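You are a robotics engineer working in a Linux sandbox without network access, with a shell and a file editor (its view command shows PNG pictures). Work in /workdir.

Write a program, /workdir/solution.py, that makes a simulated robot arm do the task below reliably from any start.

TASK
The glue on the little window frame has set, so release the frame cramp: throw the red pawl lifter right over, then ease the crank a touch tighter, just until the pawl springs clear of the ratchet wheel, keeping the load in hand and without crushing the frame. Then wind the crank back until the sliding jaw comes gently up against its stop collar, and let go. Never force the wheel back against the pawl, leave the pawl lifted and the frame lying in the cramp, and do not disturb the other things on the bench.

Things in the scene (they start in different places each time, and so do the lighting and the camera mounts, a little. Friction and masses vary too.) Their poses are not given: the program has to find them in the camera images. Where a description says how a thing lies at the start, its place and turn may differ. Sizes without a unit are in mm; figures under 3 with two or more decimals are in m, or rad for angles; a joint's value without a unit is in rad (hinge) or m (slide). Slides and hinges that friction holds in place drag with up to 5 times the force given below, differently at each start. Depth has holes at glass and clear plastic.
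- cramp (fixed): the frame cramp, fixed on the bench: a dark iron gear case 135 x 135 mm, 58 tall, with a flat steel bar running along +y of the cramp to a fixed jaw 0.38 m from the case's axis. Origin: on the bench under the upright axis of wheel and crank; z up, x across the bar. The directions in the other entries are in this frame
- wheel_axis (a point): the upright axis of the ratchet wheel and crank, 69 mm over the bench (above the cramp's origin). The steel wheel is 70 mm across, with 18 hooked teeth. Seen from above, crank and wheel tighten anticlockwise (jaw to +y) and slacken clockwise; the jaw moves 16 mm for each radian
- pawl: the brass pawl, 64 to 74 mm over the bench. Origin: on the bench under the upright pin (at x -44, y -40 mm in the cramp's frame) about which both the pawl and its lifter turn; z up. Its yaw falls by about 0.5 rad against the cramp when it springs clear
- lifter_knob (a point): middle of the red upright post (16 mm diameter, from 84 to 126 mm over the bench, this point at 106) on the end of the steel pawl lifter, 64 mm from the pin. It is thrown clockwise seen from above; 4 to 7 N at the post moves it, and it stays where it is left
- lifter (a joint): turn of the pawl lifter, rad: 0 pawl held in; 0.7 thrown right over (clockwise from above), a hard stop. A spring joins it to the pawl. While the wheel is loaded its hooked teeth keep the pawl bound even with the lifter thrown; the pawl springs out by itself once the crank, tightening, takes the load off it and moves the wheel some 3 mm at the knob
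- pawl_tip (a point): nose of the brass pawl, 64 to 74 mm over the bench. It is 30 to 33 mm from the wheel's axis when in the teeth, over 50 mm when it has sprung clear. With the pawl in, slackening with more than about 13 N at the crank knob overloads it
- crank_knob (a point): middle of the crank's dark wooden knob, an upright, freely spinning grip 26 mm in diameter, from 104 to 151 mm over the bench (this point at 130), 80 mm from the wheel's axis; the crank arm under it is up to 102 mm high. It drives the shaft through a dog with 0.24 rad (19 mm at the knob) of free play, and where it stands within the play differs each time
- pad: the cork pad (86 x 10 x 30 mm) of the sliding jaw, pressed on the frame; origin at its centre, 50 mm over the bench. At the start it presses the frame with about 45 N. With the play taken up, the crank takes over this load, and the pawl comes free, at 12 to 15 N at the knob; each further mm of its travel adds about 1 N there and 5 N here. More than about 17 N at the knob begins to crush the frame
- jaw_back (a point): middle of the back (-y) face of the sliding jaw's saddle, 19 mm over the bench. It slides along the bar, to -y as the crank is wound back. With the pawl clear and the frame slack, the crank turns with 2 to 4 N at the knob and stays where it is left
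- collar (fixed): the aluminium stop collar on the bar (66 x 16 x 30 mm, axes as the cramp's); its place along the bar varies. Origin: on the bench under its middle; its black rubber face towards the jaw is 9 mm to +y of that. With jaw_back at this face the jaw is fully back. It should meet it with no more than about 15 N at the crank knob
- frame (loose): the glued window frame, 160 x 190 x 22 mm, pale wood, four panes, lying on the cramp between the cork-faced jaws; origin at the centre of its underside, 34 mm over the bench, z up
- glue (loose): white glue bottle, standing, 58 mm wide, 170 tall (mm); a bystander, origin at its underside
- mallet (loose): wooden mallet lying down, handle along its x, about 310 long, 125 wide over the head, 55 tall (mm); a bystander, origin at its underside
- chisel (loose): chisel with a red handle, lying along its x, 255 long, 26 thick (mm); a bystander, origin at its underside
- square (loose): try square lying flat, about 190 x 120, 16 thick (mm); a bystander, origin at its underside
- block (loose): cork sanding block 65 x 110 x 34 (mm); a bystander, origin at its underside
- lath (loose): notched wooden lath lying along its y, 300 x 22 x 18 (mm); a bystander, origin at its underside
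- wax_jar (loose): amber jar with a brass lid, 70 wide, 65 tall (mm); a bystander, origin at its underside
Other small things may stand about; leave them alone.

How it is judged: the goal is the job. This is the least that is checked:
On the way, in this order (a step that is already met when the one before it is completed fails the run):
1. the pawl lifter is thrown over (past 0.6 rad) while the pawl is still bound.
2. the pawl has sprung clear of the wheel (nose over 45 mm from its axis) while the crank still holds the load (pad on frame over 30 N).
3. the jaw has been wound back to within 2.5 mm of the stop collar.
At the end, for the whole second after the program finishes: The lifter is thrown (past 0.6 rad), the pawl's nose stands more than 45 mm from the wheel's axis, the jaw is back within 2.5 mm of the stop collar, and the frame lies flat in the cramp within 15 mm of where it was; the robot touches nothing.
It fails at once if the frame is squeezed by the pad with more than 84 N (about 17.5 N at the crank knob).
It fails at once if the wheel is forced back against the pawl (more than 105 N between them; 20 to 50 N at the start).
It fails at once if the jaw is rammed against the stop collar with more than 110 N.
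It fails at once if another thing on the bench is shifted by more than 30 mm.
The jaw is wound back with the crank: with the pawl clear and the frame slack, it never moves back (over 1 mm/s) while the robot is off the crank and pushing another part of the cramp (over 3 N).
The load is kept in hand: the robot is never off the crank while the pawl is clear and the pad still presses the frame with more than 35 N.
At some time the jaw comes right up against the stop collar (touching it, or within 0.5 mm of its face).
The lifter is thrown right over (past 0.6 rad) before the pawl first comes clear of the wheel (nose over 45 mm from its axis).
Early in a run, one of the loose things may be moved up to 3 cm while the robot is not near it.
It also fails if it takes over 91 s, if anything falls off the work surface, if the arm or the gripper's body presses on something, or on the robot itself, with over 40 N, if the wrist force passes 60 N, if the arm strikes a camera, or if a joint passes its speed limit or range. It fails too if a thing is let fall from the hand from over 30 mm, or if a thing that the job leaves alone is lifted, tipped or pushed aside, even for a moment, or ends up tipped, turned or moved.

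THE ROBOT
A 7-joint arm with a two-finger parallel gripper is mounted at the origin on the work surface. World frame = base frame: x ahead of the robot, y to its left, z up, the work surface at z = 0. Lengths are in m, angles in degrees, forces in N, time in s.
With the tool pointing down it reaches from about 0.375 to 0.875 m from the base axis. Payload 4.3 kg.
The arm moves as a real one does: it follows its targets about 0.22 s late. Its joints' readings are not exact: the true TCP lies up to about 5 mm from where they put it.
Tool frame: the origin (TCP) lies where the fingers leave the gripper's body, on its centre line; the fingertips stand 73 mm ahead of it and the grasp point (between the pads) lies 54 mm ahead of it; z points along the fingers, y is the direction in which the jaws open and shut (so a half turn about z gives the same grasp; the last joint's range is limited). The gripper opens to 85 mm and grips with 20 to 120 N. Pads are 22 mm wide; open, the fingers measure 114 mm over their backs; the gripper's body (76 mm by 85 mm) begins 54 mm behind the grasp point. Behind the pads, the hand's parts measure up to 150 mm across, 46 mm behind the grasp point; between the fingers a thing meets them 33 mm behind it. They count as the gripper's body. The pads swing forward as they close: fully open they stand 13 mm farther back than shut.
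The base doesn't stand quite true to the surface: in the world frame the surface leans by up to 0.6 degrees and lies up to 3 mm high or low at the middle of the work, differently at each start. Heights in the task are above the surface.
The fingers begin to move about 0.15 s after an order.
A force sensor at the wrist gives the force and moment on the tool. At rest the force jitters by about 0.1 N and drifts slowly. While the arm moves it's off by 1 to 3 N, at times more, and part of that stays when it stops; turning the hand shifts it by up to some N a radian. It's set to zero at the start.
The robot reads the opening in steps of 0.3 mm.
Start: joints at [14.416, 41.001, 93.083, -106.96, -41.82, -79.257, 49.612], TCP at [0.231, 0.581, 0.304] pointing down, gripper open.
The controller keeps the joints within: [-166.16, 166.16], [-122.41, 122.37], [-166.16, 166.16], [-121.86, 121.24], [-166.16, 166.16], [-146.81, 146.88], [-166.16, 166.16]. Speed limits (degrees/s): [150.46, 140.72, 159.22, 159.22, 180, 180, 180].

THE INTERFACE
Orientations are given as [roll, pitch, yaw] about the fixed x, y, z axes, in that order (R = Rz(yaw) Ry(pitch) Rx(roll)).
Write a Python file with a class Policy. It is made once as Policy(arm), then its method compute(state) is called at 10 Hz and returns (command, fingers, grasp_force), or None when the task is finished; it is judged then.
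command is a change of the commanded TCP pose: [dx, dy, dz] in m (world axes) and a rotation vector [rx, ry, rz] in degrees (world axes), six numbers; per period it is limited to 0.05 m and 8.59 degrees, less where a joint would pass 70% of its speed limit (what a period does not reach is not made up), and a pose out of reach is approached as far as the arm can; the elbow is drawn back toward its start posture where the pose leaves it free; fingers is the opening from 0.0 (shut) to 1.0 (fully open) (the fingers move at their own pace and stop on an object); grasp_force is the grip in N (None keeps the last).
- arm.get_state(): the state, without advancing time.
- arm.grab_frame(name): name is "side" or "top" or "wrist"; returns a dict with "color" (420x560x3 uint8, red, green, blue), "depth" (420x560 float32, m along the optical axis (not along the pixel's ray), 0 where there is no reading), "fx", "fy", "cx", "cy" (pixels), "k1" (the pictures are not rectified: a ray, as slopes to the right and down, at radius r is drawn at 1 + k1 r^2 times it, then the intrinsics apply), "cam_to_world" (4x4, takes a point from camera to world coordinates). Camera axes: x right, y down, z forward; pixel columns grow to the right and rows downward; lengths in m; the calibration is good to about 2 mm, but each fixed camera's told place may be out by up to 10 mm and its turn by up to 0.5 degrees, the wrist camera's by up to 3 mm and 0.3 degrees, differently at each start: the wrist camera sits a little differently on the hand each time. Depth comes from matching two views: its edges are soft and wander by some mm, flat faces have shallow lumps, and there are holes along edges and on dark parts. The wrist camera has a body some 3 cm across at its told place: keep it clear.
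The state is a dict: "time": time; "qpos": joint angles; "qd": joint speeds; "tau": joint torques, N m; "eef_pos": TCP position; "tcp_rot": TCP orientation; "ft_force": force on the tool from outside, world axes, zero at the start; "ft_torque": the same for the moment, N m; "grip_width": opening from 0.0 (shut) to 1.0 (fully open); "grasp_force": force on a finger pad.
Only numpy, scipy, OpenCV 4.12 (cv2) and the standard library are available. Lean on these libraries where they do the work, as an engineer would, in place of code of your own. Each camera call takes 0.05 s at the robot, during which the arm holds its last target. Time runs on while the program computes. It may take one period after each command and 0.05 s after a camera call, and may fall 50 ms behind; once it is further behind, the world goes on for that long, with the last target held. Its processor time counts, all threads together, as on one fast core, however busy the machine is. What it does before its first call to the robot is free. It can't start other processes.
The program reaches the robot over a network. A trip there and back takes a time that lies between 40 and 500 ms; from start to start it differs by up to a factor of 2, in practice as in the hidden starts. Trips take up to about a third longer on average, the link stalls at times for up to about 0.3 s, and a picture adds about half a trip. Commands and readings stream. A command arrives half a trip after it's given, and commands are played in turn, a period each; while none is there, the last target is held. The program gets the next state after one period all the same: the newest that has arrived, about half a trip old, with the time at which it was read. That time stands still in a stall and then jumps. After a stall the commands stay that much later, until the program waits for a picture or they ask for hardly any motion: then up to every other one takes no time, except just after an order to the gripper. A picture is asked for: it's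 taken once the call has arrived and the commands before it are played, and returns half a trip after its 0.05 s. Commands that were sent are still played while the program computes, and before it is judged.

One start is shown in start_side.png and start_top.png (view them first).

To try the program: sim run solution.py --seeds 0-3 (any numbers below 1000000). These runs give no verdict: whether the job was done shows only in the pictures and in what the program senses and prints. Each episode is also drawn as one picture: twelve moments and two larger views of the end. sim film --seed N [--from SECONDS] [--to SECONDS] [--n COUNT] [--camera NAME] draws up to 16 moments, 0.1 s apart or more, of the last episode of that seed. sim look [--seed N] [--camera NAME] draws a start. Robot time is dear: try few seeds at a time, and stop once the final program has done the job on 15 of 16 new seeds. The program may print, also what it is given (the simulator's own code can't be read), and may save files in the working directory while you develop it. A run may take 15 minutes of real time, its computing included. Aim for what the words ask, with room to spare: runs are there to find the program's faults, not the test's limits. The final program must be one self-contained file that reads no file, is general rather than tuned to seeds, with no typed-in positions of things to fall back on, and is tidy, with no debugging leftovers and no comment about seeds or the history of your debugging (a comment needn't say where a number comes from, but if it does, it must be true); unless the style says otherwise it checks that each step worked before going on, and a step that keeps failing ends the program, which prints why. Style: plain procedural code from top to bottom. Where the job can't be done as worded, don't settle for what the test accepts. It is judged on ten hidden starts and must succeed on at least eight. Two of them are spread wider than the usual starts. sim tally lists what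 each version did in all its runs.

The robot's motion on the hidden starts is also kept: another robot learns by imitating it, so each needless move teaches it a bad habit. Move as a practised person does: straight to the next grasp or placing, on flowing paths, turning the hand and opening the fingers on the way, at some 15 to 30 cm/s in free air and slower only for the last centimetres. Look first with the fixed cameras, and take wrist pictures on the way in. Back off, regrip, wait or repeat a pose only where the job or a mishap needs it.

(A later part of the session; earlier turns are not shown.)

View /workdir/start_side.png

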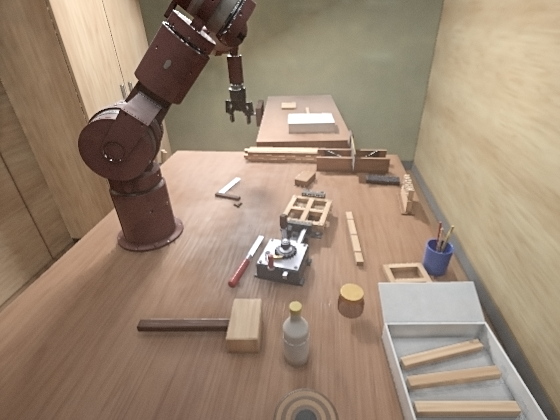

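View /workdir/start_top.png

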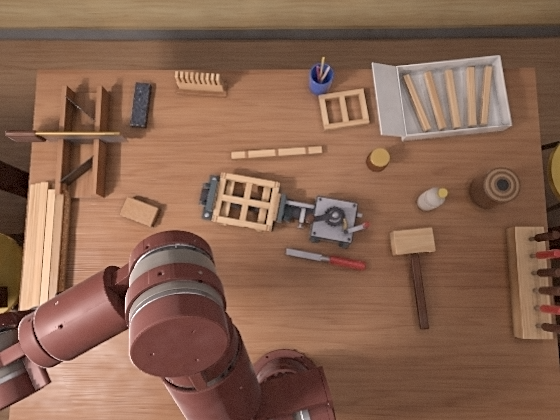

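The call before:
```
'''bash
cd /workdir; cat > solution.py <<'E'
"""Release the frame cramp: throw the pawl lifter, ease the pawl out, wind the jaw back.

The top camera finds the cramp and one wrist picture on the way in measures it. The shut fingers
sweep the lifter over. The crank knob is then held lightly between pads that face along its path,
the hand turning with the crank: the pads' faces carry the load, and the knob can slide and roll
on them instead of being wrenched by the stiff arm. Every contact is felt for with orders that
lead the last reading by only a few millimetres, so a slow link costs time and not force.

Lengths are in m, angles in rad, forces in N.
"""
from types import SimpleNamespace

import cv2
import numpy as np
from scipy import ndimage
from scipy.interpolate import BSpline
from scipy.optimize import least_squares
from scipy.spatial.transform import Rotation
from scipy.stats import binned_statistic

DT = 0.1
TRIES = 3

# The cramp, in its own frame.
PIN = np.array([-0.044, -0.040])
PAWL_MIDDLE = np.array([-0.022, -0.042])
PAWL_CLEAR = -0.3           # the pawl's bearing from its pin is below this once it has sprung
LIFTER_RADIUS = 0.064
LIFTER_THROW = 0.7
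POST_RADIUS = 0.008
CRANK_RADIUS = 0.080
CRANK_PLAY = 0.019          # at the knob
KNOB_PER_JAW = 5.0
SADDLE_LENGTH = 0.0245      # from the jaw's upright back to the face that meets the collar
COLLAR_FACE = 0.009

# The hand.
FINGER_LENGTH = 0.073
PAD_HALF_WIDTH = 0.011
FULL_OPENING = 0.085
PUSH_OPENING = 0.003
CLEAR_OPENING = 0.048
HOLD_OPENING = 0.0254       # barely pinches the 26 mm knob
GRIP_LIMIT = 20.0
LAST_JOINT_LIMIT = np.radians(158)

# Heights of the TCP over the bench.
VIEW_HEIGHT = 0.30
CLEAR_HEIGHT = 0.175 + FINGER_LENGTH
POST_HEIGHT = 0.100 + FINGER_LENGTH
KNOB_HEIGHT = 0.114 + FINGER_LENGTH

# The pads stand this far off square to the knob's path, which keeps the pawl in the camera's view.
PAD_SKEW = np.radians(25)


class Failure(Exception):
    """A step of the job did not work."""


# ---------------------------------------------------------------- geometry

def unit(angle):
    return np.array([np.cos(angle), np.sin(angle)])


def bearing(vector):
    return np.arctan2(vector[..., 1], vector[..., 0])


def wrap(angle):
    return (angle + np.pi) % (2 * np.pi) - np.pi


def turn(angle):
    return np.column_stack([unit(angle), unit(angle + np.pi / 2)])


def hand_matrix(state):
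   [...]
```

```text
seed 1: ran (30.52 s, 0.15 s of it while the program computed)
  peaks (forces smoothed over 0.04 s; joint_speed as a share of its limit): {'wrist_N': 24.74, 'joint_speed': 0.5}
  printed:
    r_1799227533364_7015.pkl
    namespace(axis=array([0.4749, 0.0498]), yaw=np.float64(0.17406504020852137), bench=array([-0.0178,  0.0044,  0.0056]), knob=np.float64(1.962016129639077), post=np.float64(-1.0668365512264624), gap=np.float64(0.021710769675514753)) [-0.0013  0.0001  0.    ]
    short [-0.001   0.0017 -0.0004]
    thrown 0.6183430477514709 0.04670334546636568
    at knob [0.0006 0.0004 0.0017]
    pawl -0.5059208680012749 0.017536350261943952 (np.float64(0.015155445628749327), np.float64(15.016598617599417)) 0.012055392130063571
    collar 0.021710769675514753 0.13303480650945418 0.1389233192150498 1.0
    done at 27.1 s
    END pawl -0.43 lifter 0.72
    END gap -1.2
seed 1 drawn, picture: /workdir/pics/film_8_1.png
1 run
--- frame top
--- frame wrist
--- frame wrist
3.24 throw_l/glide  [-0.5  0.2 -0.9] dz 2.0 w 2.9 g 0.0
3.49 throw_l/glide  [-0.6 -0.1 -0.1] dz 6.2 w 2.9 g 0.0
3.59 throw_l/glide  [-0.7  0.1 -0.5] dz 13.6 w 2.9 g 0.0
3.69 throw_l/glide  [-1.3 -0.  -0.3] dz 24.7 w 2.9 g 0.0
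3.79 throw_l/glide  [0.2 0.6 0.5] dz 38.3 w 2.9 g 0.0
3.89 throw_l/glide  [-1.6 -0.3 -0.2] dz 48.9 w 2.9 g 0.0
3.99 throw_l/glide  [-2.5  0.6  0. ] dz 56.1 w 2.9 g 0.0
4.08 throw_l/glide  [-0.6 -0.3  0.6] dz 60.3 w 2.9 g 0.0
4.19 throw_l/glide  [-1.  -0.9 -0. ] dz 58.1 w 2.9 g 0.0
4.29 throw_l/glide  [ 0.8 -0.3  0.7] dz 53.6 w 2.9 g 0.0
4.39 throw_l/glide  [-0.2 -0.3  2.3] dz 46.3 w 2.9 g 0.0
4.49 throw_l/glide  [-0.3  1.   0.8] dz 36.4 w 2.9 g 0.0
4.58 throw_l/glide  [ 0.6 -1.1  0.9] dz 25.7 w 2.9 g 0.0
4.68 throw_l/run_to_/advance  [ 0.7 -1.3 -0.6] dz 15.3 w 2.9 g 0.0
4.78 throw_l/run_to_/advance ord 4.0 s -12.0 F -0.2 [-0.2 -0.8 -0.4] dz 7.7 w 2.9 g 0.0
4.89 throw_l/run_to_/advance ord 10.0 s -10.2 F 0.4 [-0.  -0.2 -0.7] dz 3.5 w 2.9 g 0.0
4.99 throw_l/run_to_/advance ord 16.0 s -7.3 F -0.2 [-0.6 -0.4  1.1] dz 2.5 w 2.9 g 0.0
5.09 throw_l/run_to_/advance ord 22.0 s -2.2 F -0.0 [-0.9  0.4  0.4] dz 1.8 w 2.9 g 0.0
5.19 throw_l/run_to_/advance ord 28.0 s 3.9 F 3.9 [2.8 2.3 5.7] dz 1.0 w 2.9 g 2.1
5.29 throw_l/run_to_/advance ord 33.1 s 9.5 F 3.7 [3.6 0.9 4.3] dz 0.3 w 2.9 g 2.5
5.39 throw_l/run_to_/advance ord 37.1 s 15.1 F 3.7 [4.  0.1 3.1] dz 0.0 w 2.9 g 2.8
5.48 throw_l/run_to_/advance ord 40.2 s 20.2 F 4.7 [ 4.6  1.5 -0.7] dz 0.2 w 2.9 g 2.7
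5.59 throw_l/run_to_/advance ord 42.2 s 25.8 F 5.2 [ 5.   2.6 -5.9] dz 0.5 w 2.9 g 2.8
5.69 throw_l/run_to_/advance ord 42.8 s 30.1 F 4.0 [ 4.2  1.2 -6.6] dz 0.7 w 2.9 g 2.9
5.79 throw_l/run_to_/creep/advance ord 42.9 s 33.7 F 4.9 [ 5.6 -1.1 -6.2] dz 0.8 w 2.9 g 3.2
5.89 throw_l/run_to_/creep/advance ord 43.0 s 36.7 F 4.5 [ 5.2 -1.9 -5.7] dz 0.8 w 2.9 g 3.2
5.99 throw_l/run_to_/creep/advance ord 43.1 s 38.4 F 3.9 [ 4.7 -3.3 -5.7] dz 0.9 w 2.9 g 3.2
6.09 throw_l/run_to_/creep/advance ord 43.2 s 39.1 F 5.0 [ 5.8 -3.8 -4.1] dz 0.9 w 2.9 g 3.4
6.19 throw_l/run_to_/creep/advance ord 43.3 s 39.3 F 5.0 [ 5.9 -4.4 -3.9] dz 0.9 w 2.9 g 3.5
6.29 throw_l/run_to_/creep/advance ord 43.4 s 39.5 F 5.0 [ 5.8 -4.2 -4.1] dz 0.9 w 2.9 g 3.4
6.39 throw_l/run_to_/creep/advance ord 43.5 s 39.6 F 4.7 [ 5.5 -3.7 -4.1] dz 0.9 w 2.9 g 3.4
6.49 throw_l/run_to_/creep/advance ord 43.6 s 39.7 F 4.8 [ 5.6 -4.  -4.4] dz 0.9 w 2.9 g 3.4
6.59 throw_l/run_to_/creep/advance ord 43.7 s 39.8 F 4.8 [ 5.6 -3.9 -4.4] dz 0.9 w 2.9 g 3.4
6.69 throw_l/run_to_/creep/advance ord 43.8 s 39.9 F 4.7 [ 5.5 -4.1 -4.3] dz 0.9 w 2.9 g 3.4
6.79 throw_l/run_to_/creep/advance ord 43.9 s 40.0 F 4.8 [ 5.6 -4.  -4.8] dz 0.9 w 2.9 g 3.4
6.89 throw_l/run_to_/creep/advance ord 44.0 s 40.1 F 4.9 [ 5.7 -4.1 -4.9] dz 0.9 w 2.9 g 3.4
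6.99 throw_l/run_to_/creep/advance ord 44.1 s 40.2 F 4.9 [ 5.7 -4.  -5. ] dz 0.9 w 2.9 g 3.4
7.09 throw_l/run_to_/creep/advance ord 44.2 s 40.3 F 5.0 [ 5.8 -4.1 -5.2] dz 0.9 w 2.9 g 3.4
7.19 throw_l/run_to_/creep/advance ord 44.3 s 40.4 F 4.8 [ 5.6 -4.  -5.5] dz 0.9 w 2.9 g 3.4
7.29 throw_l/run_to_/creep/advance ord 44.4 s 40.5 F 4.9 [ 5.7 -4.4 -5.2] dz 1.0 w 2.9 g 3.5
7.39 throw_l/run_to_/creep/advance ord 44.5 s 40.5 F 4.8 [ 5.6 -4.4 -5.4] dz 1.0 w 2.9 g 3.5
7.48 throw_l/run_to_/creep/advance ord 44.6 s 40.6 F 4.9 [ 5.7 -4.3 -5.5] dz 1.0 w 2.9 g 3.5
7.59 throw_l/run_to_/creep/advance ord 44.7 s 40.7 F 4.7 [ 5.5 -4.3 -5.7] dz 1.0 w 2.9 g 3.5
7.69 throw_l/run_to_/creep/advance ord 44.8 s 40.8 F 4.8 [ 5.6 -4.5 -5.9] dz 1.0 w 2.9 g 3.5
7.78 throw_l/run_to_/creep/advance ord 44.9 s 40.9 F 4.8 [ 5.6 -4.4 -4.9] dz 1.0 w 2.9 g 3.5
7.89 throw_l/run_to_/creep/advance ord 45.0 s 41.0 F 4.9 [ 5.7 -4.2 -5.3] dz 1.0 w 2.9 g 3.5
7.99 throw_l/run_to_/creep/advance ord 45.1 s 41.1 F 4.9 [ 5.7 -4.2 -5.1] dz 1.0 w 2.9 g 3.5
8.09 throw_l/run_to_/creep/advance ord 45.2 s 41.2 F 4.9 [ 5.7 -4.3 -5.5] dz 1.0 w 2.9 g 3.5
8.19 throw_l/run_to_/creep/advance ord 45.3 s 41.3 F 4.9 [ 5.7 -4.  -5.6] dz 1.0 w 2.9 g 3.5
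8.29 throw_l/run_to_/creep/advance ord 45.4 s 41.3 F 4.8 [ 5.5 -4.2 -5.5] dz 1.0 w 2.9 g 3.5
8.39 throw_l/run_to_/creep/advance ord 45.5 s 41.4 F 5.0 [ 5.8 -4.5 -5.7] dz 1.0 w 2.9 g 3.5
8.49 throw_l/run_to_/creep/advance ord 45.6 s 41.5 F 5.0 [ 5.8 -4.1 -5.3] dz 1.0 w 2.9 g 3.5
8.59 throw_l/run_to_/creep/advance ord 45.7 s 41.6 F 4.9 [ 5.6 -4.2 -5.4] dz 1.0 w 2.9 g 3.5
8.69 throw_l/run_to_/creep/advance ord 45.8 s 41.7 F 4.9 [ 5.6 -4.4 -5.7] dz 1.0 w 2.9 g 3.5
8.79 throw_l/run_to_/creep/advance ord 45.9 s 41.8 F 5.0 [ 5.8 -4.4 -5.9] dz 1.0 w 2.9 g 3.5
8.89 throw_l/run_to_/creep/advance ord 46.0 s 41.9 F 4.8 [ 5.6 -4.5 -5.7] dz 1.1 w 2.9 g 3.5
8.98 throw_l/run_to_/creep/advance ord 46.1 s 42.0 F 4.8 [ 5.6 -4.4 -5.8] dz 1.1 w 2.9 g 3.5
9.09 throw_l/run_to_/creep/advance ord 46.2 s 42.1 F 4.8 [ 5.6 -4.5 -6.2] dz 1.1 w 2.9 g 3.5
9.19 throw_l/run_to_/creep/advance ord 46.3 s 42.1 F 5.0 [ 5.7 -4.4 -5.2] dz 1.1 w 2.9 g 3.5
9.29 throw_l/run_to_/creep/advance ord 46.4 s 42.2 F 4.9 [ 5.7 -4.2 -5.5] dz 1.1 w 2.9 g 3.5
9.39 throw_l/run_to_/creep/advance ord 46.5 s 42.3 F 4.8 [ 5.5 -4.4 -5.9] dz 1.1 w 2.9 g 3.5
9.49 throw_l/run_to_/creep/advance ord 46.6 s 42.4 F 4.9 [ 5.6 -4.3 -6.1] dz 1.1 w 2.9 g 3.5
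9.59 throw_l/run_to_/creep/advance ord 46.7 s 42.5 F 4.9 [ 5.6 -4.4 -5.8] dz 1.1 w 2.9 g 3.6
9.69 throw_l/run_to_/creep/advance ord 46.8 s 42.6 F 5.2 [ 5.9 -4.5 -6. ] dz 1.1 w 2.9 g 3.6
9.79 throw_l/run_to_/creep/advance ord 46.9 s 42.7 F 5.0 [ 5.7 -4.7 -6.1] dz 1.1 w 2.9 g 3.6
9.89 throw_l/run_to_/creep/advance ord 47.0 s 42.8 F 5.0 [ 5.7 -4.6 -5.5] dz 1.1 w 2.9 g 3.6
9.99 throw_l/run_to_/creep/advance ord 47.1 s 42.8 F 4.8 [ 5.5 -4.4 -6. ] dz 1.1 w 2.9 g 3.6
10.09 throw_l/run_to_/creep/advance ord 47.2 s 42.9 F 5.1 [ 5.8 -4.5 -6. ] dz 1.1 w 2.9 g 3.6
10.19 throw_l/run_to_/creep/advance ord 47.3 s 43.0 F 4.9 [ 5.6 -4.3 -5.8] dz 1.1 w 2.9 g 3.6
10.29 throw_l/run_to_/creep/advance ord 47.4 s 43.1 F 5.6 [ 6.2 -4.9 -6. ] dz 1.1 w 2.9 g 3.7
10.38 throw_l/run_to_/creep/advance ord 47.5 s 43.5 F 5.4 [ 6.  -5.5 -2.6] dz 1.0 w 2.9 g 3.8
10.49 throw_l/run_to_/creep/advance ord 47.6 s 43.7 F 5.2 [ 5.9 -5.  -1.7] dz 1.0 w 2.9 g 3.7
10.58 throw_l/run_to_/creep/advance ord 47.7 s 43.8 F 5.2 [ 5.9 -5.1 -1.8] dz 1.0 w 2.9 g 3.7
10.69 throw_l/run_to_/creep/advance ord 47.8 s 43.9 F 5.2 [ 5.8 -5.3 -2.1] dz 1.0 w 2.9 g 3.7
10.78 throw_l/run_to_/creep/advance ord 47.9 s 44.0 F 5.2 [ 5.8 -4.9 -2.5] dz 1.0 w 2.9 g 3.7
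10.89 throw_l/run_to_/creep/advance ord 48.0 s 44.1 F 5.2 [ 5.8 -5.2 -2.7] dz 1.0 w 2.9 g 3.7
10.99 throw_l/run_to_/creep/advance ord 48.1 s 44.2 F 5.3 [ 6.  -5.5 -2.9] dz 1.1 w 2.9 g 3.7
11.09 throw_l/run_to_/creep/advance ord 48.2 s 44.2 F 5.1 [ 5.8 -5.5 -3.1] dz 1.1 w 2.9 g 3.7
11.18 throw_l/run_to_/creep/advance ord 48.3 s 44.3 F 5.2 [ 5.9 -5.4 -3.4] dz 1.1 w 2.9 g 3.7
11.29 throw_l/run_to_/creep/advance ord 48.4 s 44.4 F 5.3 [ 5.9 -5.4 -3.7] dz 1.1 w 2.9 g 3.7
11.39 throw_l/run_to_/creep/advance ord 48.5 s 44.5 F 5.4 [ 6.  -5.6 -4.2] dz 1.1 w 2.9 g 3.7
11.49 throw_l/run_to_/creep/advance ord 48.6 s 44.6 F 5.3 [ 5.9 -5.6 -4.4] dz 1.1 w 2.9 g 3.7
11.59 throw_l/run_to_/creep/advance ord 48.7 s 44.7 F 5.1 [ 5.7 -5.7 -4.7] dz 1.1 w 2.9 g 3.7
11.68 throw_l/run_to_/creep/advance ord 48.8 s 44.8 F 5.2 [ 5.7 -5.9 -5. ] dz 1.1 w 2.9 g 3.7
11.79 throw_l/run_to_/creep/advance ord 48.9 s 44.9 F 5.4 [ 6.  -5.7 -5.3] dz 1.1 w 2.9 g 3.8
11.88 throw_l/run_to_/creep/advance ord 49.0 s 44.9 F 5.1 [ 5.7 -5.7 -5.4] dz 1.1 w 2.9 g 3.8
11.99 throw_l/run_to_/creep/advance ord 49.1 s 45.1 F 5.5 [ 6.  -6.1 -5.8] dz 1.1 w 2.9 g 3.8
12.09 throw_l/run_to_/creep/advance ord 49.2 s 45.1 F 5.5 [ 6.  -5.8 -6.1] dz 1.1 w 2.9 g 3.8
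12.19 throw_l/run_to_/creep/advance ord 49.3 s 45.2 F 5.1 [ 5.7 -5.7 -5.1] dz 1.2 w 2.9 g 3.8
12.28 throw_l/run_to_/creep/advance ord 49.4 s 45.3 F 5.3 [ 5.8 -5.8 -5.6] dz 1.2 w 2.9 g 3.8
12.39 throw_l/run_to_/creep/advance ord 49.5 s 45.4 F 5.4 [ 5.9 -6.  -5.8] dz 1.2 w 2.9 g 3.8
12.49 throw_l/run_to_/creep/advance ord 49.6 s 45.5 F 5.1 [ 5.6 -5.8 -5.6] dz 1.2 w 2.9 g 3.8
12.59 throw_l/run_to_/creep/advance ord 49.7 s 45.6 F 5.3 [ 5.9 -5.6 -6.1] dz 1.2 w 2.9 g 3.8
12.69 throw_l/run_to_/creep/advance ord 49.8 s 45.7 F 5.1 [ 5.6 -5.7 -5. ] dz 1.2 w 2.9 g 3.8
12.79 throw_l/run_to_/creep/advance ord 49.9 s 45.7 F 5.0 [ 5.6 -5.8 -5.5] dz 1.2 w 2.9 g 3.8
12.88 throw_l/run_to_/creep/advance ord 50.0 s 45.8 F 5.3 [ 5.8 -5.8 -5.9] dz 1.2 w 2.9 g 3.8
12.99 throw_l/run_to_/creep/advance ord 50.1 s 45.9 F 5.4 [ 5.9 -5.9 -5.9] dz 1.2 w 2.9 g 3.8
13.09 throw_l/run_to_/creep/advance ord 50.2 s 46.0 F 5.2 [ 5.7 -5.5 -6.3] dz 1.2 w 2.9 g 3.8
13.19 throw_l/run_to_/creep/advance ord 50.3 s 46.1 F 5.1 [ 5.6 -5.5 -5.4] dz 1.2 w 2.9 g 3.8
13.29 throw_l/run_to_/creep/advance ord 50.4 s 46.2 F 5.2 [ 5.7 -5.6 -5.7] dz 1.3 w 2.9 g 3.8
13.39 throw_l/run_to_/creep/advance ord 50.5 s 46.3 F 5.1 [ 5.6 -5.6 -6.1] dz 1.3 w 2.9 g 3.8
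13.48 throw_l/run_to_/creep/advance ord 50.6 s 46.3 F 5.0 [ 5.5 -5.9 -6. ] dz 1.3 w 2.9 g 3.8
13.59 throw_l/run_to_/creep/advance ord 50.7 s 46.4 F 5.2 [ 5.6 -6.  -6.4] dz 1.3 w 2.9 g 3.8
13.69 throw_l/run_to_/creep/advance ord 50.8 s 46.5 F 5.2 [ 5.7 -5.6 -5.5] dz 1.3 w 2.9 g 3.8
13.79 throw_l/run_to_/creep/advance ord 50.9 s 46.6 F 5.3 [ 5.8 -5.8 -5.9] dz 1.3 w 2.9 g 3.8
13.89 throw_l/run_to_/creep/advance ord 51.0 s 46.7 F 5.9 [ 6.4 -5.9 -6.5] dz 1.3 w 2.9 g 4.1
13.99 throw_l/run_to_/creep/advance ord 51.1 s 46.7 F 6.4 [ 6.9 -5.9 -6.9] dz 1.3 w 2.9 g 4.4
14.09 throw_l/run_to_/creep/advance ord 51.2 s 46.7 F 7.0 [ 7.4 -6.  -7.5] dz 1.3 w 2.9 g 4.7
14.19 throw_l/run_to_/creep/advance ord 51.3 s 46.8 F 7.9 [ 8.3 -6.3 -7.8] dz 1.3 w 2.9 g 5.1
14.29 throw_l/run_to_/creep/advance ord 51.4 s 46.8 F 8.4 [ 8.8 -6.1 -8.5] dz 1.4 w 2.9 g 5.4
14.39 throw_l/run_to_/creep/advance ord 51.5 s 46.8 F 9.1 [ 9.5 -6.4 -9.2] dz 1.4 w 2.9 g 5.7
14.49 throw_l/advance ord 48.5 s 46.9 F 9.7 [10.1 -6.5 -9.8] dz 1.4 w 2.9 g 6.1
14.59 throw_l/advance ord 45.5 s 46.9 F 10.4 [ 10.8  -6.7 -10.6] dz 1.5 w 2.9 g 6.4
14.69 throw_l/advance ord 42.5 s 46.9 F 10.8 [ 11.2  -6.6 -10.9] dz 1.6 w 2.9 g 6.6
--- frame wrist
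14.79 take_kn  [  8.1 -10.3  -4.3] dz -3.5 w 2.9 g 5.2
15.04 take_kn  [-1.  -0.2  0.1] dz -14.1 w 2.9 g 0.0
15.14 take_kn  [-0.9 -0.3  0.3] dz -28.5 w 2.9 g 0.0
15.23 take_kn  [-1.6  0.  -1. ] dz -44.7 w 2.9 g 0.0
15.34 take_kn  [-0.9 -1.1 -1.7] dz -54.3 w 2.9 g 0.0
15.43 take_kn  [-0.8 -1.6 -0.6] dz -54.2 w 2.9 g 0.7
15.53 take_kn  [-1.7  0.1  0.1] dz -45.3 w 2.9 g 0.0
15.64 take_kn  [-2.3 -1.3 -0.8] dz -31.4 w 2.9 g 0.0
15.74 take_kn  [-1.3  1.9 -1.1] dz -19.2 w 14.9 g 0.0
15.83 take_kn  [-0.8 -0.9 -0.3] dz -9.9 w 28.6 g 0.0
15.94 take_kn  [ 0.5 -1.   0.3] dz 0.8 w 44.8 g 0.0
16.04 take_kn  [-1.1 -0.6 -1.3] dz 15.9 w 48.0 g 0.0
16.14 take_kn  [-3.2 -0.1 -0.3] dz 31.8 w 48.0 g 0.0
16.24 take_kn  [-1.2  3.1 -0.7] dz 44.2 w 48.0 g 0.0
16.34 take_kn  [-2.9  1.   1.1] dz 51.3 w 48.0 g 0.0
16.44 take_kn  [-1.5  1.3  1. ] dz 50.9 w 48.0 g 0.0
16.54 take_kn  [-2.3  0.2 -0.5] dz 43.6 w 48.0 g 0.0
16.63 take_kn  [-1.5  0.7 -0.1] dz 33.6 w 48.0 g 0.0
16.74 take_kn/come_to  [-1.7  1.7  0.2] dz 20.1 w 48.0 g 0.0
16.84 take_kn/come_to  [-0.9  0.4 -1.2] dz 10.7 w 48.0 g 0.0
16.93 take_kn/come_to  [-1.1  0.3  0.4] dz 5.3 w 48.0 g 0.0
17.03 take_kn/come_to  [-1.4  0.3 -0.1] dz 2.5 w 48.0 g 0.0
17.13 take_kn/come_to  [-1.7  0.5  0. ] dz 1.8 w 48.0 g 0.0
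17.24 take_kn/hold  [-1.5  0.4 -0.1] dz 1.7 w 48.0 g 0.0
17.33 take_kn/hold  [-1.7  0.2 -0.1] dz 1.5 w 48.0 g 0.0
17.44 take_kn/hold  [-1.6  0.3  0.1] dz 1.1 w 48.0 g 0.0
17.53 spring_/advance  [-1.3  0.6 -0.1] dz 0.7 w 43.5 g 0.0
17.63 spring_/creep/advance ord 1.2 s -0.2 F -0.0 [-1.6  0.4 -0.1] dz 0.5 w 28.6 g 0.0
17.74 spring_/creep/advance ord 2.4 s -0.1 F -0.2 [-1.8  0.4  3.8] dz 0.4 w 25.6 g 5.9
17.84 spring_/creep/advance ord 3.6 s -0.1 F -0.1 [-1.6  0.3  3.6] dz 0.4 w 25.6 g 5.9
17.94 spring_/creep/advance ord 4.6 s 0.0 F 1.2 [-0.3  0.8  3.6] dz 0.4 w 25.6 g 5.9
18.03 spring_/creep/advance ord 5.4 s 0.6 F 1.6 [-0.8  2.1 13.1] dz 0.2 w 25.6 g 6.8
18.14 spring_/creep/advance ord 6.5 s 2.0 F 1.6 [-0.9  2.2 13.4] dz -0.1 w 25.6 g 6.6
18.24 spring_/creep/advance ord 7.6 s 3.2 F 1.7 [-0.6  1.9 13.5] dz -0.3 w 25.6 g 6.4
18.34 spring_/creep/advance ord 8.7 s 4.3 F 1.7 [-0.3  1.6 12.8] dz -0.5 w 25.6 g 6.3
18.43 spring_/creep/advance ord 9.7 s 5.1 F 1.4 [-0.5  1.4 14.6] dz -0.6 w 25.6 g 6.4
18.53 spring_/creep/advance ord 10.8 s 6.2 F 0.8 [-1.1  1.1 13.2] dz -0.7 w 25.6 g 6.1
18.64 spring_/creep/advance ord 11.9 s 7.5 F 1.3 [-0.3  0.9 12.3] dz -0.9 w 25.6 g 6.0
18.74 spring_/creep/advance ord 13.0 s 8.4 F 3.6 [ 0.7  3.2 13.8] dz -0.9 w 25.6 g 6.1
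18.83 spring_/creep/advance ord 13.8 s 9.0 F 5.5 [ 2.4  4.3 11.7] dz -0.9 w 25.6 g 6.0
18.94 spring_/creep/advance ord 14.6 s 9.8 F 7.7 [ 4.2  5.4 10.6] dz -0.9 w 25.6 g 6.1
19.04 spring_/creep/advance ord 15.4 s 10.5 F 9.4 [ 3.9  8.4 10.1] dz -0.9 w 25.6 g 6.2
19.14 spring_/creep/advance ord 15.8 s 11.3 F 10.6 [4.7 9.3 9.8] dz -0.9 w 25.6 g 6.5
19.24 spring_/creep/advance ord 16.7 s 12.1 F 12.0 [ 5.4 10.5  9.5] dz -0.9 w 25.6 g 6.7
19.34 spring_/creep/advance ord 17.2 s 12.8 F 12.0 [ 4.8 11.2  8.8] dz -0.8 w 25.6 g 6.9
19.44 spring_/creep/advance ord 17.4 s 13.5 F 12.7 [ 5.2 11.7  8.5] dz -0.8 w 25.6 g 7.1
19.54 spring_/creep/advance ord 17.5 s 14.0 F 12.5 [ 5.1 11.6  7.3] dz -0.8 w 25.6 g 7.3
19.64 spring_/advance ord 17.5 s 14.7 F 12.7 [ 4.5 12.3  6.8] dz -0.7 w 25.6 g 7.4
--- frame wrist
19.73 wind_ba/run_to_/advance  [ 5.1 15.1  6.5] dz -0.7 w 25.6 g 8.2
20.02 wind_ba/run_to_/advance ord 4.5 s 2.2 F -15.7 [ 5.9 15.2  4.1] dz -0.6 w 25.6 g 8.6
20.12 wind_ba/run_to_/advance ord 9.0 s 2.2 F -15.7 [ 6.3 14.7  3.6] dz -0.5 w 25.6 g 8.8
20.22 wind_ba/run_to_/advance ord 15.0 s 2.0 F -16.2 [ 8.6 13.2  0.3] dz -0.4 w 25.6 g 9.4
20.32 wind_ba/run_to_/advance ord 22.0 s 1.9 F -12.6 [9.9 6.8 5.4] dz -0.5 w 25.6 g 10.5
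20.43 wind_ba/run_to_/advance ord 29.0 s 5.0 F -12.1 [ 4.3 12.   6.9] dz -0.4 w 25.6 g 10.9
20.52 wind_ba/run_to_/advance ord 36.0 s 9.5 F -6.9 [1.4 7.7 8.8] dz -0.4 w 25.6 g 10.8
20.62 wind_ba/run_to_/advance ord 43.0 s 14.5 F -1.3 [-4.4  6.6 13.5] dz -0.5 w 25.6 g 11.2
20.73 wind_ba/run_to_/advance ord 50.0 s 21.1 F 1.1 [-6.7  7.  21.3] dz -0.7 w 25.6 g 11.6
20.82 wind_ba/run_to_/advance ord 57.0 s 27.4 F 1.6 [-7.8  9.3 22.5] dz -0.7 w 25.6 g 11.7
20.93 wind_ba/run_to_/advance ord 64.0 s 35.1 F 1.5 [-6.5  9.1 19.9] dz -0.7 w 25.6 g 11.6
21.02 wind_ba/run_to_/advance ord 71.0 s 42.2 F 0.7 [-5.7 12.4 18.7] dz -0.7 w 25.6 g 11.4
21.12 wind_ba/run_to_/advance ord 78.0 s 49.2 F 0.2 [-4.2 13.4 17.4] dz -0.8 w 25.6 g 10.8
21.23 wind_ba/run_to_/advance ord 85.0 s 56.3 F 2.9 [-5.2  8.6 15.9] dz -0.9 w 25.6 g 10.9
21.32 wind_ba/run_to_/advance ord 92.0 s 62.6 F 1.8 [-3.2 -6.4 13.6] dz -0.9 w 25.6 g 10.4
21.43 wind_ba/run_to_/advance ord 99.0 s 69.0 F 1.9 [-2.7 13.3 14.6] dz -0.7 w 25.6 g 10.4
21.52 wind_ba/run_to_/advance ord 105.8 s 76.1 F 3.2 [-3.5  9.1  8.6] dz -0.6 w 25.6 g 10.3
21.62 wind_ba/run_to_/advance ord 111.6 s 83.1 F 2.1 [-1.5  9.6 11.6] dz -0.7 w 25.6 g 10.5
21.73 wind_ba/run_to_/advance ord 116.4 s 90.0 F 1.2 [ 0.4  9.8 15.6] dz -0.7 w 25.6 g 10.6
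21.82 wind_ba/run_to_/advance ord 120.2 s 97.0 F 1.9 [ 1.7 12.4 13.5] dz -0.8 w 25.6 g 10.6
21.93 wind_ba/run_to_/advance ord 123.0 s 103.4 F 1.9 [ 2.9 12.8 15.1] dz -0.9 w 25.6 g 10.9
22.02 wind_ba/run_to_/advance ord 124.8 s 108.8 F 2.6 [ 1.2  9.6 15. ] dz -1.9 w 25.6 g 9.4
22.12 wind_ba/run_to_/advance ord 125.0 s 113.7 F 2.0 [-0.8  4.7 16.7] dz -2.8 w 25.6 g 9.0
22.23 wind_ba/run_to_/creep/advance ord 125.1 s 118.5 F 1.1 [-6.5 -4.1 -4.2] dz -2.5 w 25.6 g 7.8
22.32 wind_ba/run_to_/creep/advance ord 125.2 s 121.2 F 1.6 [-2.9  1.1  2.3] dz -2.6 w 25.6 g 7.8
22.43 wind_ba/run_to_/creep/advance ord 125.4 s 122.1 F 1.6 [-2.4  1.7  0.8] dz -2.6 w 25.6 g 7.4
22.52 wind_ba/run_to_/creep/advance ord 125.5 s 122.2 F 1.2 [-0.4  3.4 -2.2] dz -2.5 w 25.6 g 6.6
22.62 wind_ba/run_to_/creep/advance ord 125.7 s 122.3 F 2.3 [-0.2  5.3 -8.3] dz -2.4 w 25.6 g 6.1
22.73 wind_ba/run_to_/creep/advance ord 126.1 s 123.0 F 1.9 [ -0.8   4.  -12.6] dz -1.8 w 25.6 g 6.2
22.82 wind_ba/run_to_/creep/advance ord 126.7 s 123.9 F 2.2 [ -1.2   3.9 -13.6] dz -1.0 w 25.6 g 6.6
22.93 wind_ba/run_to_/creep/advance ord 127.6 s 124.9 F 2.3 [ -1.4   3.8 -14.4] dz -0.3 w 25.6 g 7.0
23.02 wind_ba/run_to_/creep/advance ord 128.4 s 125.7 F 2.2 [ -2.1   2.9 -15.9] dz 0.1 w 25.6 g 7.3
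23.12 wind_ba/run_to_/creep/advance ord 129.1 s 126.3 F 2.7 [ -3.7   2.  -16.3] dz 0.1 w 25.6 g 7.6
23.23 wind_ba/run_to_/creep/advance ord 129.9 s 127.1 F 1.9 [ -4.6  -0.  -14.6] dz 0.1 w 25.6 g 8.0
23.32 wind_ba/run_to_/creep/advance ord 130.6 s 127.8 F 2.7 [ -4.1   1.5 -16.2] dz 0.2 w 25.6 g 7.7
23.43 wind_ba/run_to_/creep/advance ord 131.3 s 128.4 F 2.4 [ -3.9   1.5 -16.6] dz 0.2 w 25.6 g 7.6
23.52 wind_ba/run_to_/creep/advance ord 131.9 s 129.1 F 2.2 [ -3.6   1.4 -16.7] dz 0.3 w 25.6 g 7.6
23.62 wind_ba/run_to_/creep/advance ord 132.6 s 129.9 F 2.2 [ -3.6   1.5 -16.9] dz 0.3 w 25.6 g 7.5
23.72 wind_ba/run_to_/creep/advance ord 133.3 s 130.5 F 2.4 [ -3.6   1.7 -16.8] dz 0.4 w 25.6 g 7.5
23.82 wind_ba/run_to_/creep/advance ord 134.0 s 131.2 F 1.8 [ -3.    1.5 -16.5] dz 0.4 w 25.6 g 7.5
23.93 wind_ba/run_to_/creep/advance ord 134.7 s 131.9 F 2.2 [ -2.8   2.1 -16.1] dz 0.4 w 25.6 g 7.5
24.02 wind_ba/run_to_/creep/advance ord 135.4 s 132.6 F 2.7 [ -2.5   3.1 -16.3] dz 0.4 w 25.6 g 7.5
24.12 wind_ba/run_to_/creep/advance ord 136.1 s 133.4 F 2.3 [ -2.5   2.6 -15.9] dz 0.4 w 25.6 g 7.5
24.23 wind_ba/run_to_/creep/advance ord 136.8 s 134.1 F 2.8 [ -2.5   3.1 -15.6] dz 0.5 w 25.6 g 7.5
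24.32 wind_ba/run_to_/creep/advance ord 137.5 s 134.7 F 1.8 [ -1.7   2.5 -15.6] dz 0.4 w 25.6 g 7.5
24.43 wind_ba/run_to_/creep/advance ord 138.2 s 135.4 F 2.1 [ -1.5   3.1 -15.7] dz 0.5 w 25.6 g 7.5
24.52 wind_ba/run_to_/creep/advance ord 138.9 s 136.1 F 2.2 [ -1.    3.6 -15.9] dz 0.5 w 25.6 g 7.5
24.62 wind_ba/run_to_/creep/advance ord 139.6 s 136.9 F 2.8 [ -1.5   3.9 -15.7] dz 0.5 w 25.6 g 7.5
24.73 wind_ba/run_to_/creep/advance ord 140.3 s 137.5 F 2.6 [ -0.6   4.3 -14.9] dz 0.5 w 25.6 g 7.5
24.82 wind_ba/run_to_/creep/advance ord 141.0 s 138.2 F 2.7 [ -0.8   4.2 -14.8] dz 0.5 w 25.6 g 7.5
24.93 wind_ba/run_to_/creep/advance ord 141.7 s 138.9 F 2.4 [ -0.4   4.2 -14.5] dz 0.5 w 25.6 g 7.5
25.02 wind_ba/run_to_/creep/advance ord 142.1 s 139.5 F 5.1 [ -1.9   6.4 -13.6] dz 0.5 w 25.6 g 7.8
25.12 wind_ba/run_to_/creep/advance ord 142.2 s 139.9 F 8.7 [ -3.9   9.4 -10.6] dz 0.4 w 25.6 g 8.3
25.23 let_go/hold  [-6.6 11.4 -7.9] dz 0.4 w 25.6 g 9.0
25.32 let_go/hold  [-8.3 13.3 -4.5] dz 0.3 w 25.6 g 9.6
25.42 let_go/hold  [-9.8 14.  -5.2] dz 0.4 w 25.6 g 10.0
25.52 let_go/glide  [-1.3  2.  -0.6] dz -4.4 w 35.0 g 0.0
25.62 let_go/glide  [-0.9  2.   0. ] dz -14.0 w 47.7 g 0.0
25.72 let_go/glide  [-0.9  1.6 -0.4] dz -27.9 w 48.0 g 0.0
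25.82 let_go/glide  [-0.6  2.   0. ] dz -37.7 w 48.0 g 0.0
25.93 let_go/glide  [-0.3  2.3  0. ] dz -41.2 w 48.0 g 0.0
26.02 let_go/glide  [-1.1  2.1 -0.2] dz -38.2 w 48.0 g 0.0
26.12 let_go/glide  [-1.   1.4 -0.8] dz -30.1 w 48.0 g 0.0
26.23 let_go/glide  [0.3 1.7 0.2] dz -17.5 w 48.0 g 0.0
26.32 let_go/come_to  [-0.3  2.1  0.2] dz -9.0 w 48.0 g 0.0
26.43 let_go/come_to  [-1.4  1.7 -0.2] dz -4.4 w 48.0 g 0.0
26.52 let_go/come_to  [-1.4  1.4 -0.1] dz -1.9 w 48.0 g 0.0
26.62 let_go/come_to  [-1.3  1.7 -0.5] dz -0.5 w 48.0 g 0.0
26.73 let_go/come_to  [-1.7  1.8  0.2] dz 0.5 w 48.0 g 0.0
26.80 let_go/come_to  [-1.3  1.6  0.4] dz 1.1 w 48.0 g 0.0
26.80 let_go/come_to  [-1.3  1.6  0.4] dz 1.1 w 48.0 g 0.0
27.02 let_go/come_to  [-1.   1.9  0.2] dz 0.3 w 48.0 g 0.0
--- frame wrist
```

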